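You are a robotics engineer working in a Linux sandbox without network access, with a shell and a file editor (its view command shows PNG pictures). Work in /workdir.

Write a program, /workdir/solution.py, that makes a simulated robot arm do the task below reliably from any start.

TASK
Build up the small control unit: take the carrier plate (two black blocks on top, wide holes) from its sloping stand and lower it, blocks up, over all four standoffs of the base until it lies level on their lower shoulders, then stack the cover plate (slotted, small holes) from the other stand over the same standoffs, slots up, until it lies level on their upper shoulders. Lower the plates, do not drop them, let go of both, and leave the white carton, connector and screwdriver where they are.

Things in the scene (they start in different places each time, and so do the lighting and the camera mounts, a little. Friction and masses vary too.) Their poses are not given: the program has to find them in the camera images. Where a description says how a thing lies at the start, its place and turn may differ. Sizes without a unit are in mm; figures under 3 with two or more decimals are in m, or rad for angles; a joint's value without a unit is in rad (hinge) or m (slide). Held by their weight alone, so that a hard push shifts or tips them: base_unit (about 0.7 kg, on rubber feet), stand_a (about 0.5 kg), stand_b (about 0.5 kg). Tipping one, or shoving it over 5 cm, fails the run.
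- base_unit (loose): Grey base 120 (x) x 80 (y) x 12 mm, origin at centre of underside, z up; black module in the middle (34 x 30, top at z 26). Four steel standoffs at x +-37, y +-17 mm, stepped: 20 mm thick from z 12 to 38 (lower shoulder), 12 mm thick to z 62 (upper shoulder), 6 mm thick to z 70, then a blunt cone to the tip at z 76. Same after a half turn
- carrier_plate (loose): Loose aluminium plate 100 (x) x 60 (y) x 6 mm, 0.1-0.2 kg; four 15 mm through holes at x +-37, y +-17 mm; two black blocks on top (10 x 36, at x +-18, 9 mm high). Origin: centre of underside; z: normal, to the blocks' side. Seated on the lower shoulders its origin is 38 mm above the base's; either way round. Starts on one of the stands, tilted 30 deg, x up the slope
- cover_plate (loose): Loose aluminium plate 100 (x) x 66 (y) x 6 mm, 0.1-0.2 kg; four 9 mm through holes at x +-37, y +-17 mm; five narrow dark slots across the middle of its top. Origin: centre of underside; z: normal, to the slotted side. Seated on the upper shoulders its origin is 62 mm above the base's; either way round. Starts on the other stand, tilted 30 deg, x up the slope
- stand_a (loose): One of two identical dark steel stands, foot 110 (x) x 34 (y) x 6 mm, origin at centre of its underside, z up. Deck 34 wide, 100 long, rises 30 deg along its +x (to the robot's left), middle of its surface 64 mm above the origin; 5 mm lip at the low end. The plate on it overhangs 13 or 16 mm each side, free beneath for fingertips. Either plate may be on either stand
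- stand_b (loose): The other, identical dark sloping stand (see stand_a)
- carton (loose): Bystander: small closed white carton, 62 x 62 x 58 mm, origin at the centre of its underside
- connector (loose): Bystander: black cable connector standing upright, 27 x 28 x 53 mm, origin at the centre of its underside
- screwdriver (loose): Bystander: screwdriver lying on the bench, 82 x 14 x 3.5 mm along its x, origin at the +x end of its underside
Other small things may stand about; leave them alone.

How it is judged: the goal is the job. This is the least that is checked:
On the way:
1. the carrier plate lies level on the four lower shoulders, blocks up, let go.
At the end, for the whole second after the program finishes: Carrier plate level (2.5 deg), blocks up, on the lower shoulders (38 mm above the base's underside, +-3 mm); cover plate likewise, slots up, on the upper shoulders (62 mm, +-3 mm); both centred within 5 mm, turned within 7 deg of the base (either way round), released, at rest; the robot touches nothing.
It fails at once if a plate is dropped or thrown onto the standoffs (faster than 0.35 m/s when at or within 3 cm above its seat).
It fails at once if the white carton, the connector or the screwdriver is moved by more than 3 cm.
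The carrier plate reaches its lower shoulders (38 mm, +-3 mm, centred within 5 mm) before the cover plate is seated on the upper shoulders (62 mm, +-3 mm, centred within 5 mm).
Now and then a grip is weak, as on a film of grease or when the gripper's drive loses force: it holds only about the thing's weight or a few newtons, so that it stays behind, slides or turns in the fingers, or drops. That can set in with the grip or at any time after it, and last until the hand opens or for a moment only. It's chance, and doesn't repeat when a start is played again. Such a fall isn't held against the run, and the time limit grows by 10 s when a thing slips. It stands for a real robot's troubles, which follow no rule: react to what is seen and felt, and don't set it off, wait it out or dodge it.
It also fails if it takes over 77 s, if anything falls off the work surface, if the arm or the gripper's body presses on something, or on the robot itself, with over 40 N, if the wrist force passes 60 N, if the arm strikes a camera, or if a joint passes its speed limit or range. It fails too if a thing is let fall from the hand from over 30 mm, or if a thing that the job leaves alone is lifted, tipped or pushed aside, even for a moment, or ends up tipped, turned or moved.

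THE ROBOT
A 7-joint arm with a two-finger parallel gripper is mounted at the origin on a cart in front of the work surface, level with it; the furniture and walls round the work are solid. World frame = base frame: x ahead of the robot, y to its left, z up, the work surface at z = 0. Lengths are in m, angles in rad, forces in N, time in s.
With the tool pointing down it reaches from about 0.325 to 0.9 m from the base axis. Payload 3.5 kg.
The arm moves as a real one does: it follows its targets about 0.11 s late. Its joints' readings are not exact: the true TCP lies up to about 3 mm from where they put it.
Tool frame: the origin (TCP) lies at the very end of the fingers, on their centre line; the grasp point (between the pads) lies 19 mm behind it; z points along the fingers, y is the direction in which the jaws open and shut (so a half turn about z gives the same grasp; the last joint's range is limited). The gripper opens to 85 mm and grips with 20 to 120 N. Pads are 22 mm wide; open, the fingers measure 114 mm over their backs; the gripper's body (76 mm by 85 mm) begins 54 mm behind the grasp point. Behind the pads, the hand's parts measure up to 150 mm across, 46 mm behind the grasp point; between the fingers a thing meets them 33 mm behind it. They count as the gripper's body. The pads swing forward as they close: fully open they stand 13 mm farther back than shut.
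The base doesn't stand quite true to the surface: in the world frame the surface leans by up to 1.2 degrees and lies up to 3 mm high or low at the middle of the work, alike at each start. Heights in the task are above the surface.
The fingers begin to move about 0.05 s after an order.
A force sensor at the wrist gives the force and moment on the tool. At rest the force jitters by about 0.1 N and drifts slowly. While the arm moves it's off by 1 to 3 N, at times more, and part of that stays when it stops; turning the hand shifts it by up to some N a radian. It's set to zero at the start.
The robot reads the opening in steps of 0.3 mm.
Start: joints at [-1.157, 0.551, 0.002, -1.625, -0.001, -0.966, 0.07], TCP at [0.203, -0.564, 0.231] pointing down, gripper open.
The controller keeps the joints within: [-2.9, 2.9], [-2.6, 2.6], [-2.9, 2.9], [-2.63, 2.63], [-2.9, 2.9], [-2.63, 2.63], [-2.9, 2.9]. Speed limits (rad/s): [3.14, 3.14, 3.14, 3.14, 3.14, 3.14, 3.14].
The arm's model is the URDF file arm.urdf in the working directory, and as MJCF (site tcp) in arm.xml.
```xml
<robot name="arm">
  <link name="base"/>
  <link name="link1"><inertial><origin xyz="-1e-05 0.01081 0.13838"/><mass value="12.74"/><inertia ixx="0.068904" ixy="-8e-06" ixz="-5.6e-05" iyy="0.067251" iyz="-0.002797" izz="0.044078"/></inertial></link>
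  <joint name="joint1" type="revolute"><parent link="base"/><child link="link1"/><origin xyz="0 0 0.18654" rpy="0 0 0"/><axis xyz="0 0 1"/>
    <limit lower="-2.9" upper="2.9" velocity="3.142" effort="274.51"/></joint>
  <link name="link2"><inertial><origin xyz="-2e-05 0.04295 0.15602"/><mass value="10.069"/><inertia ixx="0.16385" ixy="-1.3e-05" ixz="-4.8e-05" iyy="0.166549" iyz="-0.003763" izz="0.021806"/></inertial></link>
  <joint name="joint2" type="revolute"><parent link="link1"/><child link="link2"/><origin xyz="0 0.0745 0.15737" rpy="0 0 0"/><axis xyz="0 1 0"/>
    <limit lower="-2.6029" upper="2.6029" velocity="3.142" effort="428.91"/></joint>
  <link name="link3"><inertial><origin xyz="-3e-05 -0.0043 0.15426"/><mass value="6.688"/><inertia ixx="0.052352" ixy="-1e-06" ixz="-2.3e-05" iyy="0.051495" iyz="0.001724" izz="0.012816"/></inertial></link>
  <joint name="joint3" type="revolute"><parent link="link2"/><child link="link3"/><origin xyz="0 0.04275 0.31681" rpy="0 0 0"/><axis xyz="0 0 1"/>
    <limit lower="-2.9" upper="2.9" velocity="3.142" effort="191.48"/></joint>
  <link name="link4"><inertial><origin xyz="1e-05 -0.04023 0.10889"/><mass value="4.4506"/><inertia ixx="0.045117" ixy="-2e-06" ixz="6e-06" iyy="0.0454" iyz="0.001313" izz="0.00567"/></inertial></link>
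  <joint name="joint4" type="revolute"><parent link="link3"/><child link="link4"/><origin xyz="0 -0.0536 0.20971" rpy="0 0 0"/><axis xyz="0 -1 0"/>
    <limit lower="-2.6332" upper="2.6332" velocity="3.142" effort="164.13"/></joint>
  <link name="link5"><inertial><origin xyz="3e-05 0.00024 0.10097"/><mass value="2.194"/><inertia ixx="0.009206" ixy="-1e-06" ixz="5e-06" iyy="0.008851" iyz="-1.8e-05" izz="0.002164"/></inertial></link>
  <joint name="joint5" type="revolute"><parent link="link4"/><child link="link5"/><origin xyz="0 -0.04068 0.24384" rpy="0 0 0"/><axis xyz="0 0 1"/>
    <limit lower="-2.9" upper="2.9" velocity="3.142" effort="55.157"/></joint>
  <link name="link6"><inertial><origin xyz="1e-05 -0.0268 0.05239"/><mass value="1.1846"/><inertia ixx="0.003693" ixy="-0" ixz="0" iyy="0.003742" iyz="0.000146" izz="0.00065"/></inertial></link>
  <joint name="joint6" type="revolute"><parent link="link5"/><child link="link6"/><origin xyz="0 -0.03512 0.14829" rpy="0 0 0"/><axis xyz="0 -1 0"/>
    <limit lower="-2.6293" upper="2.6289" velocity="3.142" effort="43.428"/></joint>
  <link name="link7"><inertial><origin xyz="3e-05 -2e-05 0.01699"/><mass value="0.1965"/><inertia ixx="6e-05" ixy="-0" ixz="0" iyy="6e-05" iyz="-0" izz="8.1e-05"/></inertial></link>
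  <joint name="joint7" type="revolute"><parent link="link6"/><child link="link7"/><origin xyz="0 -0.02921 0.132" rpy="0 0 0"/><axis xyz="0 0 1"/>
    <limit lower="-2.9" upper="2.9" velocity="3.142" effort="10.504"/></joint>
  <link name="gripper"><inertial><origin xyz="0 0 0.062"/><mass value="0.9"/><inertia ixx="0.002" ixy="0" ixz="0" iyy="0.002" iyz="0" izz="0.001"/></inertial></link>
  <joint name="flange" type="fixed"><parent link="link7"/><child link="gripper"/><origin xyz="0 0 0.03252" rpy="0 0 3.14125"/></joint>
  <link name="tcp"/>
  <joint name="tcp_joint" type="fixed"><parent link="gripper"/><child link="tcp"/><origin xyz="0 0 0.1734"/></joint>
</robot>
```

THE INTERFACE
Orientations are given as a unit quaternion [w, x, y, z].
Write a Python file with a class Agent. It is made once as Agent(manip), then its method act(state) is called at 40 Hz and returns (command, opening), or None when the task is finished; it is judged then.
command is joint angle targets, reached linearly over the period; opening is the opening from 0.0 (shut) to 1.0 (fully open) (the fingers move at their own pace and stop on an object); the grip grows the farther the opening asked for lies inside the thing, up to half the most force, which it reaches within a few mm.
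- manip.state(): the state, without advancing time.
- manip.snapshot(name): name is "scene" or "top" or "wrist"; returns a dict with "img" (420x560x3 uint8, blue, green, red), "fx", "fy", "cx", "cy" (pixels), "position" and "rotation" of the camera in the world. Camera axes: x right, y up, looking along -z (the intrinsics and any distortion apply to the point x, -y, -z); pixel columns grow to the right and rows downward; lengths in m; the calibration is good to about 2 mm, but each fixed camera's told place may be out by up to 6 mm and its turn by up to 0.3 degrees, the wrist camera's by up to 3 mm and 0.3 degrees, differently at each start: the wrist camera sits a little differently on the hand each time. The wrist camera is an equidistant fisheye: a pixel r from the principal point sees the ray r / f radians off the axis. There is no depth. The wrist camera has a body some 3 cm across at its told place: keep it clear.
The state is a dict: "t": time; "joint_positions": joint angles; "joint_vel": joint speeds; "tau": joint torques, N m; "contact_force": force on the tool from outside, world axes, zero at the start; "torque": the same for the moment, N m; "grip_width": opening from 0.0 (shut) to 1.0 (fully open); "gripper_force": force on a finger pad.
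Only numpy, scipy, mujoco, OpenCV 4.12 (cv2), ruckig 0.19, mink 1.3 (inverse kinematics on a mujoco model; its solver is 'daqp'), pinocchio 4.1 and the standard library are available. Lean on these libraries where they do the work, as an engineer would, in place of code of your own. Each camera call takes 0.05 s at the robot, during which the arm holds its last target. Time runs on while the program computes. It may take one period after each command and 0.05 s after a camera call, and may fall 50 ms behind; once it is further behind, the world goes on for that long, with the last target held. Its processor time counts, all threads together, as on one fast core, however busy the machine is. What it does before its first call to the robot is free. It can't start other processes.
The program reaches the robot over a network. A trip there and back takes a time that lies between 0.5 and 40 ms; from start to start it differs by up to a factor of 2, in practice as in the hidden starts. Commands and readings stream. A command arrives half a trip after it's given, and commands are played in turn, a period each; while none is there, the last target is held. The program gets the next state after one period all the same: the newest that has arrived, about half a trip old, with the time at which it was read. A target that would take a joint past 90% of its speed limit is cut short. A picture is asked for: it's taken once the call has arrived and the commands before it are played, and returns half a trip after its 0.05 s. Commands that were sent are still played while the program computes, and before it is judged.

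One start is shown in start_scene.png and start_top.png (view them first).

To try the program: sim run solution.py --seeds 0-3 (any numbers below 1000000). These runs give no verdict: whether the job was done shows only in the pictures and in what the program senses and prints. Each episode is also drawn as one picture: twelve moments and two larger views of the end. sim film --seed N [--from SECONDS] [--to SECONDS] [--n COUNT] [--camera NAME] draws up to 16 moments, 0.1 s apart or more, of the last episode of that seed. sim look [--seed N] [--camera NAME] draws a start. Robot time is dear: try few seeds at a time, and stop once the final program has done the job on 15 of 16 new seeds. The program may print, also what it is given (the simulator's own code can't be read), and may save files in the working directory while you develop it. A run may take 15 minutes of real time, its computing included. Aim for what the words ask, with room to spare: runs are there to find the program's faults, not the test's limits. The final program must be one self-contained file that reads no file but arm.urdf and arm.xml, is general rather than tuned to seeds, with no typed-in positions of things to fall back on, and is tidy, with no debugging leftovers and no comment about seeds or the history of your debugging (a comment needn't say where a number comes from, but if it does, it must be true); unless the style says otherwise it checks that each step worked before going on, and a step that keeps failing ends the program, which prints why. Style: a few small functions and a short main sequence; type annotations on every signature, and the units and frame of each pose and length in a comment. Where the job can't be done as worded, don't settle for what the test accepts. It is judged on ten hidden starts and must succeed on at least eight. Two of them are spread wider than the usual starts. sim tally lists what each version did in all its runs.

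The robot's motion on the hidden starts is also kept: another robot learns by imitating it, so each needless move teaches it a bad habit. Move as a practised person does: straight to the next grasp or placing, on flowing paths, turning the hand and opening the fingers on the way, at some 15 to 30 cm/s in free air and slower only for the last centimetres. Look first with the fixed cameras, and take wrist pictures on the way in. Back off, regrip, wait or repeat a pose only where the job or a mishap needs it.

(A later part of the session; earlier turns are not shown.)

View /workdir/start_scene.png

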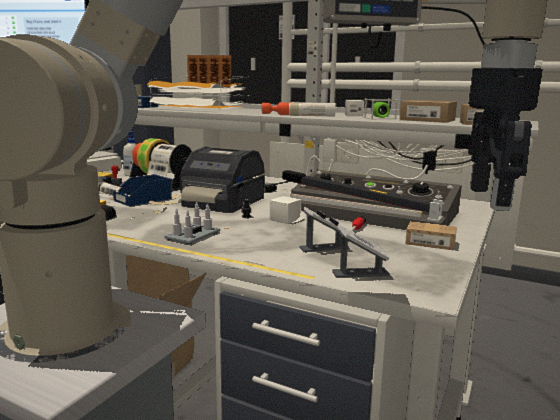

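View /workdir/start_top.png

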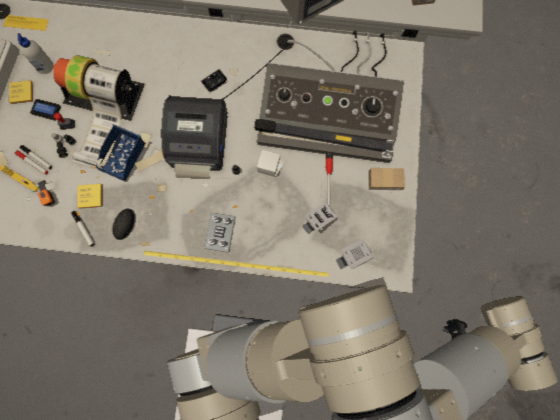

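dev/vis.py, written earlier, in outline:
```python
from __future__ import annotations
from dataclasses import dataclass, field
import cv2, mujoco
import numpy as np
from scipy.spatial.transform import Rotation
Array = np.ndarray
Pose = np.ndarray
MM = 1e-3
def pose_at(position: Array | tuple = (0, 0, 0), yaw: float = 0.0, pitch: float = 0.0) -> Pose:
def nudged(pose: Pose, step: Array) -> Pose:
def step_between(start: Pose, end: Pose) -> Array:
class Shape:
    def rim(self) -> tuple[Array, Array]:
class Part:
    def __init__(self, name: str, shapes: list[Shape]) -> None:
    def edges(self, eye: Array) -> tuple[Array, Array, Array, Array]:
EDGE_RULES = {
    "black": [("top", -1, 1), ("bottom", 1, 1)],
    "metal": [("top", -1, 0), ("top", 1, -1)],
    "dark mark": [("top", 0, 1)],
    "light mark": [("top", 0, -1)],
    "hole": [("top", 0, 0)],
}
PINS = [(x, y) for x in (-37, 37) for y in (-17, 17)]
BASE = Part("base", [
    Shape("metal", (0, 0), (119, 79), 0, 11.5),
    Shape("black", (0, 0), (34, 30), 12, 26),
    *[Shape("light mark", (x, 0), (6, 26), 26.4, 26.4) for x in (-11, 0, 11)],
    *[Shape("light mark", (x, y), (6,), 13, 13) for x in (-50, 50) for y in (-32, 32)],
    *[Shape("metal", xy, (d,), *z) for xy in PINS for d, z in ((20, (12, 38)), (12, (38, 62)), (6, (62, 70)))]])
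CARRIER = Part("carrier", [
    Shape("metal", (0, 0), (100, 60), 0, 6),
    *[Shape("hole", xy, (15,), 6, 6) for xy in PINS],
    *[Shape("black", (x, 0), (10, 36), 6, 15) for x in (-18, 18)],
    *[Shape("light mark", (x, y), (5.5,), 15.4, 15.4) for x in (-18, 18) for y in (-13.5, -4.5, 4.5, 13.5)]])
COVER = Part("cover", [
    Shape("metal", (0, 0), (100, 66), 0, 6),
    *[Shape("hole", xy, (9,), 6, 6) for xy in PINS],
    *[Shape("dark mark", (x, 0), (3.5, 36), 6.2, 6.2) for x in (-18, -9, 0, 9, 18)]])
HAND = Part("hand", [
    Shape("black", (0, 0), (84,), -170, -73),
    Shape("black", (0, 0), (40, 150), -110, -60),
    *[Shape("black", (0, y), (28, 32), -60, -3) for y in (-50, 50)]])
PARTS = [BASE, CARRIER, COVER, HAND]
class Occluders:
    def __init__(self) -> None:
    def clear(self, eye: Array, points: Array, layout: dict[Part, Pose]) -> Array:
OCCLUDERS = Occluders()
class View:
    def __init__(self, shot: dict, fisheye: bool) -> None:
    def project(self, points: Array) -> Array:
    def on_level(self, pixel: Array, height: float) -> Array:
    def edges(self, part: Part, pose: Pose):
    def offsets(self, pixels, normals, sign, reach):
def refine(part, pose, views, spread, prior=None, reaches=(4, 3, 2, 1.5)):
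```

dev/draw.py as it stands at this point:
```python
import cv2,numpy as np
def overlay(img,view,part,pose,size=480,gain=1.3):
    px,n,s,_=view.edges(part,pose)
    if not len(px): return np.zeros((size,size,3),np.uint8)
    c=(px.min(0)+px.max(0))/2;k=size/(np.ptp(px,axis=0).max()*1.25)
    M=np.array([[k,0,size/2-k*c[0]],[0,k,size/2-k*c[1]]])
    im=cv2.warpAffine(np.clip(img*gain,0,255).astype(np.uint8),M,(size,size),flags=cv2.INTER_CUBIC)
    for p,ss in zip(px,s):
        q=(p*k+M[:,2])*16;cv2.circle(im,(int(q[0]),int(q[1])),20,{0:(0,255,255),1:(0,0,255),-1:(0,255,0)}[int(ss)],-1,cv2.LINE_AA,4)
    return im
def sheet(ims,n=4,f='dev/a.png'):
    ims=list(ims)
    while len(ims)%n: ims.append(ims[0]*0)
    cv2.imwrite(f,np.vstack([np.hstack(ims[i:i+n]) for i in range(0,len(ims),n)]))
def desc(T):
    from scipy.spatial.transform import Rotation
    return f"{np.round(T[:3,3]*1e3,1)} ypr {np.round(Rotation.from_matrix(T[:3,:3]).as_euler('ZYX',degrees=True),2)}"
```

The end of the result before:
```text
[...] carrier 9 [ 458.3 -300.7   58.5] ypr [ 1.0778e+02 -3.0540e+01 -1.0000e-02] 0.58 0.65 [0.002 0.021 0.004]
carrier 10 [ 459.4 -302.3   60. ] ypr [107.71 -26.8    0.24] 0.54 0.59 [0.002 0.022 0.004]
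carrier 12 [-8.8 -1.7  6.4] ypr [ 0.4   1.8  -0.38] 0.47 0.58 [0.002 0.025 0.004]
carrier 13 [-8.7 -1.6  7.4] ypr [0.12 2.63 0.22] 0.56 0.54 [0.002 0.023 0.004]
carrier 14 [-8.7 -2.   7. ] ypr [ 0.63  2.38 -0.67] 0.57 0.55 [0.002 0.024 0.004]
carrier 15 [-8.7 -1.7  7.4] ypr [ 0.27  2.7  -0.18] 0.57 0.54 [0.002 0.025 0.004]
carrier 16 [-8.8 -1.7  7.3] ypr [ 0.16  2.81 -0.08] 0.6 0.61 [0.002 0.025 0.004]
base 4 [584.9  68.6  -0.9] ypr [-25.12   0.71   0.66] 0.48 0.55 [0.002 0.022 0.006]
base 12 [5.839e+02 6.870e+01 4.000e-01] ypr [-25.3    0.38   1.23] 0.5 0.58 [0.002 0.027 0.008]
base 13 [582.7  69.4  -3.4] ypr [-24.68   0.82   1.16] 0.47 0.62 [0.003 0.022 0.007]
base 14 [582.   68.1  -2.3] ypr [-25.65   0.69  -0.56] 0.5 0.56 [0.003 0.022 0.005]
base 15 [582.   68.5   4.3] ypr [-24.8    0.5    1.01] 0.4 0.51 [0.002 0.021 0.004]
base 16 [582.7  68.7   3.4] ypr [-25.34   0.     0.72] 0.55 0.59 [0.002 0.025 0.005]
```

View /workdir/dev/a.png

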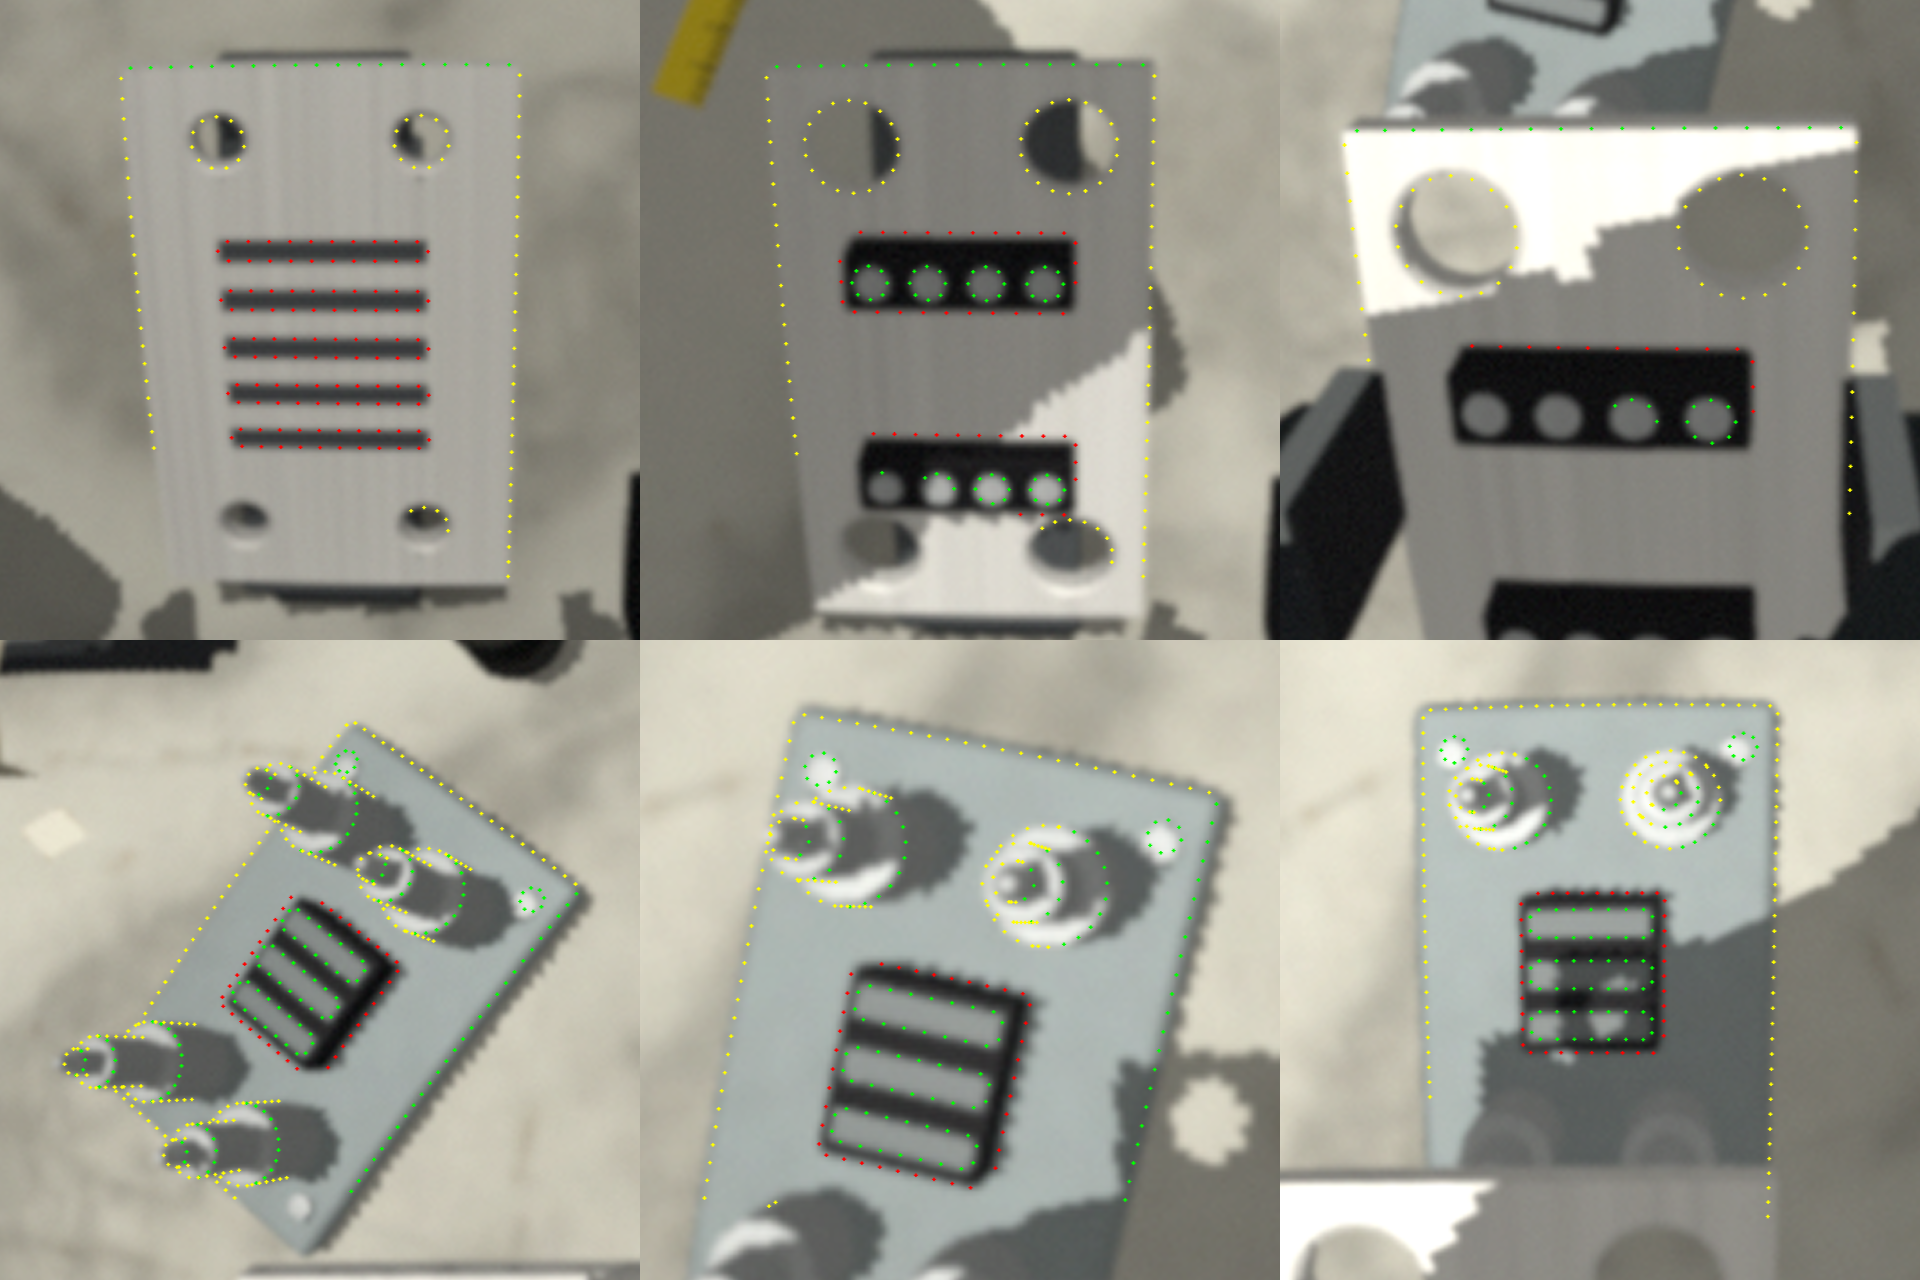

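```bash
cd /workdir; cat > dev/t2.py <<'E'
import pickle,time,sys
from vis import *;from draw import *
r=np.radians
def find(part,views,pitch,height,yaws):
    top=views[0];c=[]
    for x in (.5,.75):
      for y in (-.5,-.25,0,.25):
        if x>.6 : continue
        c+=sorted((slide(top,part,pose_at((x,y,height),a,pitch),55) for a in yaws),key=lambda x:-x[1])[:2]
    c.sort(key=lambda x:-x[1]);out=[]
    for p,s in c[:6]:
        p,q=refine(part,p,[top],[.02,.02,.002,.005,.005,.2],reaches=(2,1.5))
        p2,s2=slide(views[1],part,p,6)
        out.append((p,s,q,s2))
    return out
ims=[]
for s in range(8):
    d=pickle.load(open(f'data/start{s}.pkl','rb'));views=[View(d['top'],False),View(d['scene'],False)]
    for part,a in((BASE,(0,0,r(np.arange(-90,90,7.5)))),(CARRIER,(r(-30),.064,r(np.arange(20,161,7.5)))),(COVER,(r(-30),.064,r(np.arange(20,161,7.5))))):
        t=time.process_time();o=find(part,views,*a);print(s,part.name,round(time.process_time()-t,2),' | '.join(f"{p[0,3]:.3f} {p[1,3]:.3f} {np.degrees(np.arctan2(p[1,0],p[0,0])):.0f}: {s1:.2f} {q:.2f} {s2:.2f}" for p,s1,q,s2 in o[:5]))
        ims+=[overlay(d['top']['img'],views[0],part,o[0][0],240,1),overlay(d['scene']['img'],views[1],part,o[0][0],240,1)]
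sheet(ims,6)
E
python dev/t2.py
```

View /workdir/dev/a.png

```text
0 base 0.47 0.590 0.074 -26: 0.16 0.30 0.33 | 0.580 0.078 -25: 0.16 0.31 0.31 | 0.386 -0.339 23: 0.14 0.16 0.06 | 0.681 0.271 -86: 0.13 0.16 0.01 | 0.387 -0.340 25: 0.13 0.14 0.04
0 carrier 0.28 0.460 -0.297 109: 0.40 0.45 0.36 | 0.548 -0.134 78: 0.35 0.31 0.36 | 0.551 -0.134 81: 0.28 0.31 0.33 | 0.548 -0.135 87: 0.22 0.23 0.31 | 0.369 -0.464 91: 0.14 0.18 0.04
0 cover 0.28 0.548 -0.133 83: 0.41 0.56 0.60 | 0.548 -0.133 83: 0.33 0.56 0.55 | 0.548 -0.133 82: 0.31 0.56 0.53 | 0.548 -0.133 82: 0.26 0.56 0.53 | 0.371 -0.471 95: 0.15 0.11 0.05
1 base 0.39 0.558 0.215 23: 0.17 0.34 0.32 | 0.641 0.233 -87: 0.16 0.18 0.06 | 0.592 -0.339 0: 0.15 0.14 0.12 | 0.529 -0.043 -81: 0.15 0.15 0.13 | 0.527 -0.034 -75: 0.14 0.16 0.13
1 carrier 0.28 0.575 -0.329 101: 0.32 0.46 0.39 | 0.575 -0.327 101: 0.30 0.51 0.43 | 0.510 -0.043 104: 0.30 0.35 0.36 | 0.509 -0.043 105: 0.23 0.31 0.28 | 0.679 -0.383 105: 0.23 0.27 0.12
1 cover 0.28 0.512 -0.042 105: 0.33 0.47 0.59 | 0.512 -0.042 105: 0.25 0.45 0.61 | 0.577 -0.326 100: 0.22 0.35 0.32 | 0.576 -0.333 96: 0.20 0.21 0.23 | 0.546 0.208 17: 0.18 0.30 0.11
2 base 0.4 0.496 0.221 -21: 0.24 0.35 0.28 | 0.494 0.222 -19: 0.17 0.33 0.26 | 0.570 -0.161 -93: 0.16 0.16 0.08 | 0.566 -0.355 25: 0.16 0.16 0.12 | 0.566 -0.354 21: 0.16 0.18 0.12
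2 carrier 0.28 0.558 -0.342 115: 0.31 0.40 0.30 | 0.558 -0.342 115: 0.28 0.37 0.31 | 0.557 -0.338 115: 0.27 0.31 0.32 | 0.558 -0.342 115: 0.22 0.36 0.27 | 0.550 -0.142 94: 0.21 0.30 0.30
2 cover 0.28 0.552 -0.141 94: 0.26 0.43 0.55 | 0.552 -0.141 94: 0.23 0.43 0.54 | 0.560 -0.338 115: 0.22 0.37 0.24 | 0.559 -0.338 115: 0.22 0.37 0.24 | 0.553 -0.141 93: 0.20 0.40 0.50
3 base 0.4 0.429 0.193 5: 0.23 0.34 0.44 | 0.418 0.192 3: 0.18 0.31 0.44 | 0.635 -0.427 -83: 0.14 0.09 0.11 | 0.692 -0.416 5: 0.14 0.08 0.06 | 0.503 -0.074 49: 0.13 0.10 0.07
3 carrier 0.28 0.565 -0.427 110: 0.36 0.41 0.44 | 0.483 -0.082 131: 0.29 0.36 0.31 | 0.565 -0.427 110: 0.28 0.41 0.45 | 0.484 -0.081 128: 0.27 0.34 0.29 | 0.565 -0.426 110: 0.25 0.43 0.42
3 cover 0.29 0.485 -0.080 131: 0.31 0.49 0.32 | 0.485 -0.079 131: 0.26 0.49 0.34 | 0.485 -0.080 131: 0.23 0.48 0.30 | 0.485 -0.079 131: 0.20 0.49 0.34 | 0.615 -0.411 105: 0.17 0.18 0.23
4 base 0.42 0.478 0.086 -22: 0.24 0.25 0.38 | 0.468 0.090 -22: 0.19 0.29 0.39 | 0.467 0.087 -16: 0.16 0.22 0.34 | 0.477 0.085 -17: 0.15 0.30 0.33 | 0.693 -0.408 6: 0.15 0.11 0.07
4 carrier 0.29 0.508 -0.396 102: 0.41 0.43 0.41 | 0.508 -0.399 102: 0.38 0.43 0.41 | 0.508 -0.396 102: 0.35 0.41 0.43 | 0.509 -0.399 102: 0.27 0.41 0.43 | 0.362 0.347 101: 0.14 0.10 0.06
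4 cover 0.3 0.560 -0.193 100: 0.30 0.49 0.60 | 0.560 -0.193 100: 0.28 0.49 0.58 | 0.511 -0.397 102: 0.22 0.36 0.30 | 0.680 -0.389 104: 0.19 0.20 0.10 | 0.654 0.206 94: 0.16 0.12 0.12
5 base 0.42 0.546 -0.214 -14: 0.20 0.15 0.05 | 0.544 -0.231 -37: 0.18 0.19 0.05 | 0.518 0.132 -15: 0.18 0.30 0.35 | 0.518 0.131 -7: 0.17 0.34 0.36 | 0.517 0.129 -8: 0.17 0.35 0.39
5 carrier 0.29 0.511 -0.184 81: 0.43 0.54 0.56 | 0.511 -0.184 81: 0.26 0.52 0.51 | 0.681 -0.391 104: 0.22 0.23 0.16 | 0.546 -0.331 122: 0.22 0.31 0.38 | 0.683 0.000 53: 0.17 0.15 0.13
5 cover 0.31 0.513 -0.184 79: 0.28 0.43 0.45 | 0.546 -0.333 124: 0.23 0.40 0.45 | 0.546 -0.333 124: 0.23 0.40 0.35 | 0.366 -0.464 91: 0.21 0.20 0.10 | 0.351 -0.053 114: 0.16 0.21 0.06
6 base 0.44 0.420 0.210 -6: 0.21 0.35 0.39 | 0.419 0.211 -5: 0.16 0.34 0.40 | 0.656 -0.154 85: 0.16 0.14 0.11 | 0.676 -0.170 -1: 0.15 0.12 0.09 | 0.675 -0.166 -5: 0.14 0.14 0.08
6 carrier 0.3 0.632 -0.144 94: 0.36 0.46 0.44 | 0.631 -0.144 94: 0.35 0.47 0.42 | 0.630 -0.145 94: 0.31 0.44 0.42 | 0.631 -0.144 94: 0.30 0.46 0.44 | 0.367 -0.434 92: 0.16 0.18 0.03
6 cover 0.29 0.584 -0.262 112: 0.34 0.52 0.49 | 0.634 -0.151 94: 0.26 0.27 0.34 | 0.584 -0.262 112: 0.24 0.51 0.39 | 0.634 -0.143 94: 0.22 0.36 0.34 | 0.368 0.211 93: 0.16 0.24 0.14
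7 base 0.44 0.494 0.284 -15: 0.27 0.36 0.36 | 0.494 0.286 -11: 0.17 0.33 0.33 | 0.402 -0.365 20: 0.15 0.15 0.02 | 0.342 -0.369 -46: 0.15 0.11 0.08 | 0.498 -0.327 46: 0.15 0.08 0.06
7 carrier 0.3 0.436 -0.390 129: 0.36 0.45 0.34 | 0.437 -0.390 129: 0.34 0.46 0.42 | 0.531 -0.193 95: 0.32 0.31 0.36 | 0.437 -0.390 129: 0.31 0.45 0.35 | 0.515 0.272 77: 0.15 0.22 0.09
7 cover 0.29 0.528 -0.194 95: 0.35 0.56 0.62 | 0.528 -0.193 95: 0.23 0.56 0.61 | 0.433 -0.389 125: 0.20 0.24 0.32 | 0.433 -0.389 119: 0.17 0.24 0.26 | 0.661 0.208 94: 0.16 0.14 0.15
```

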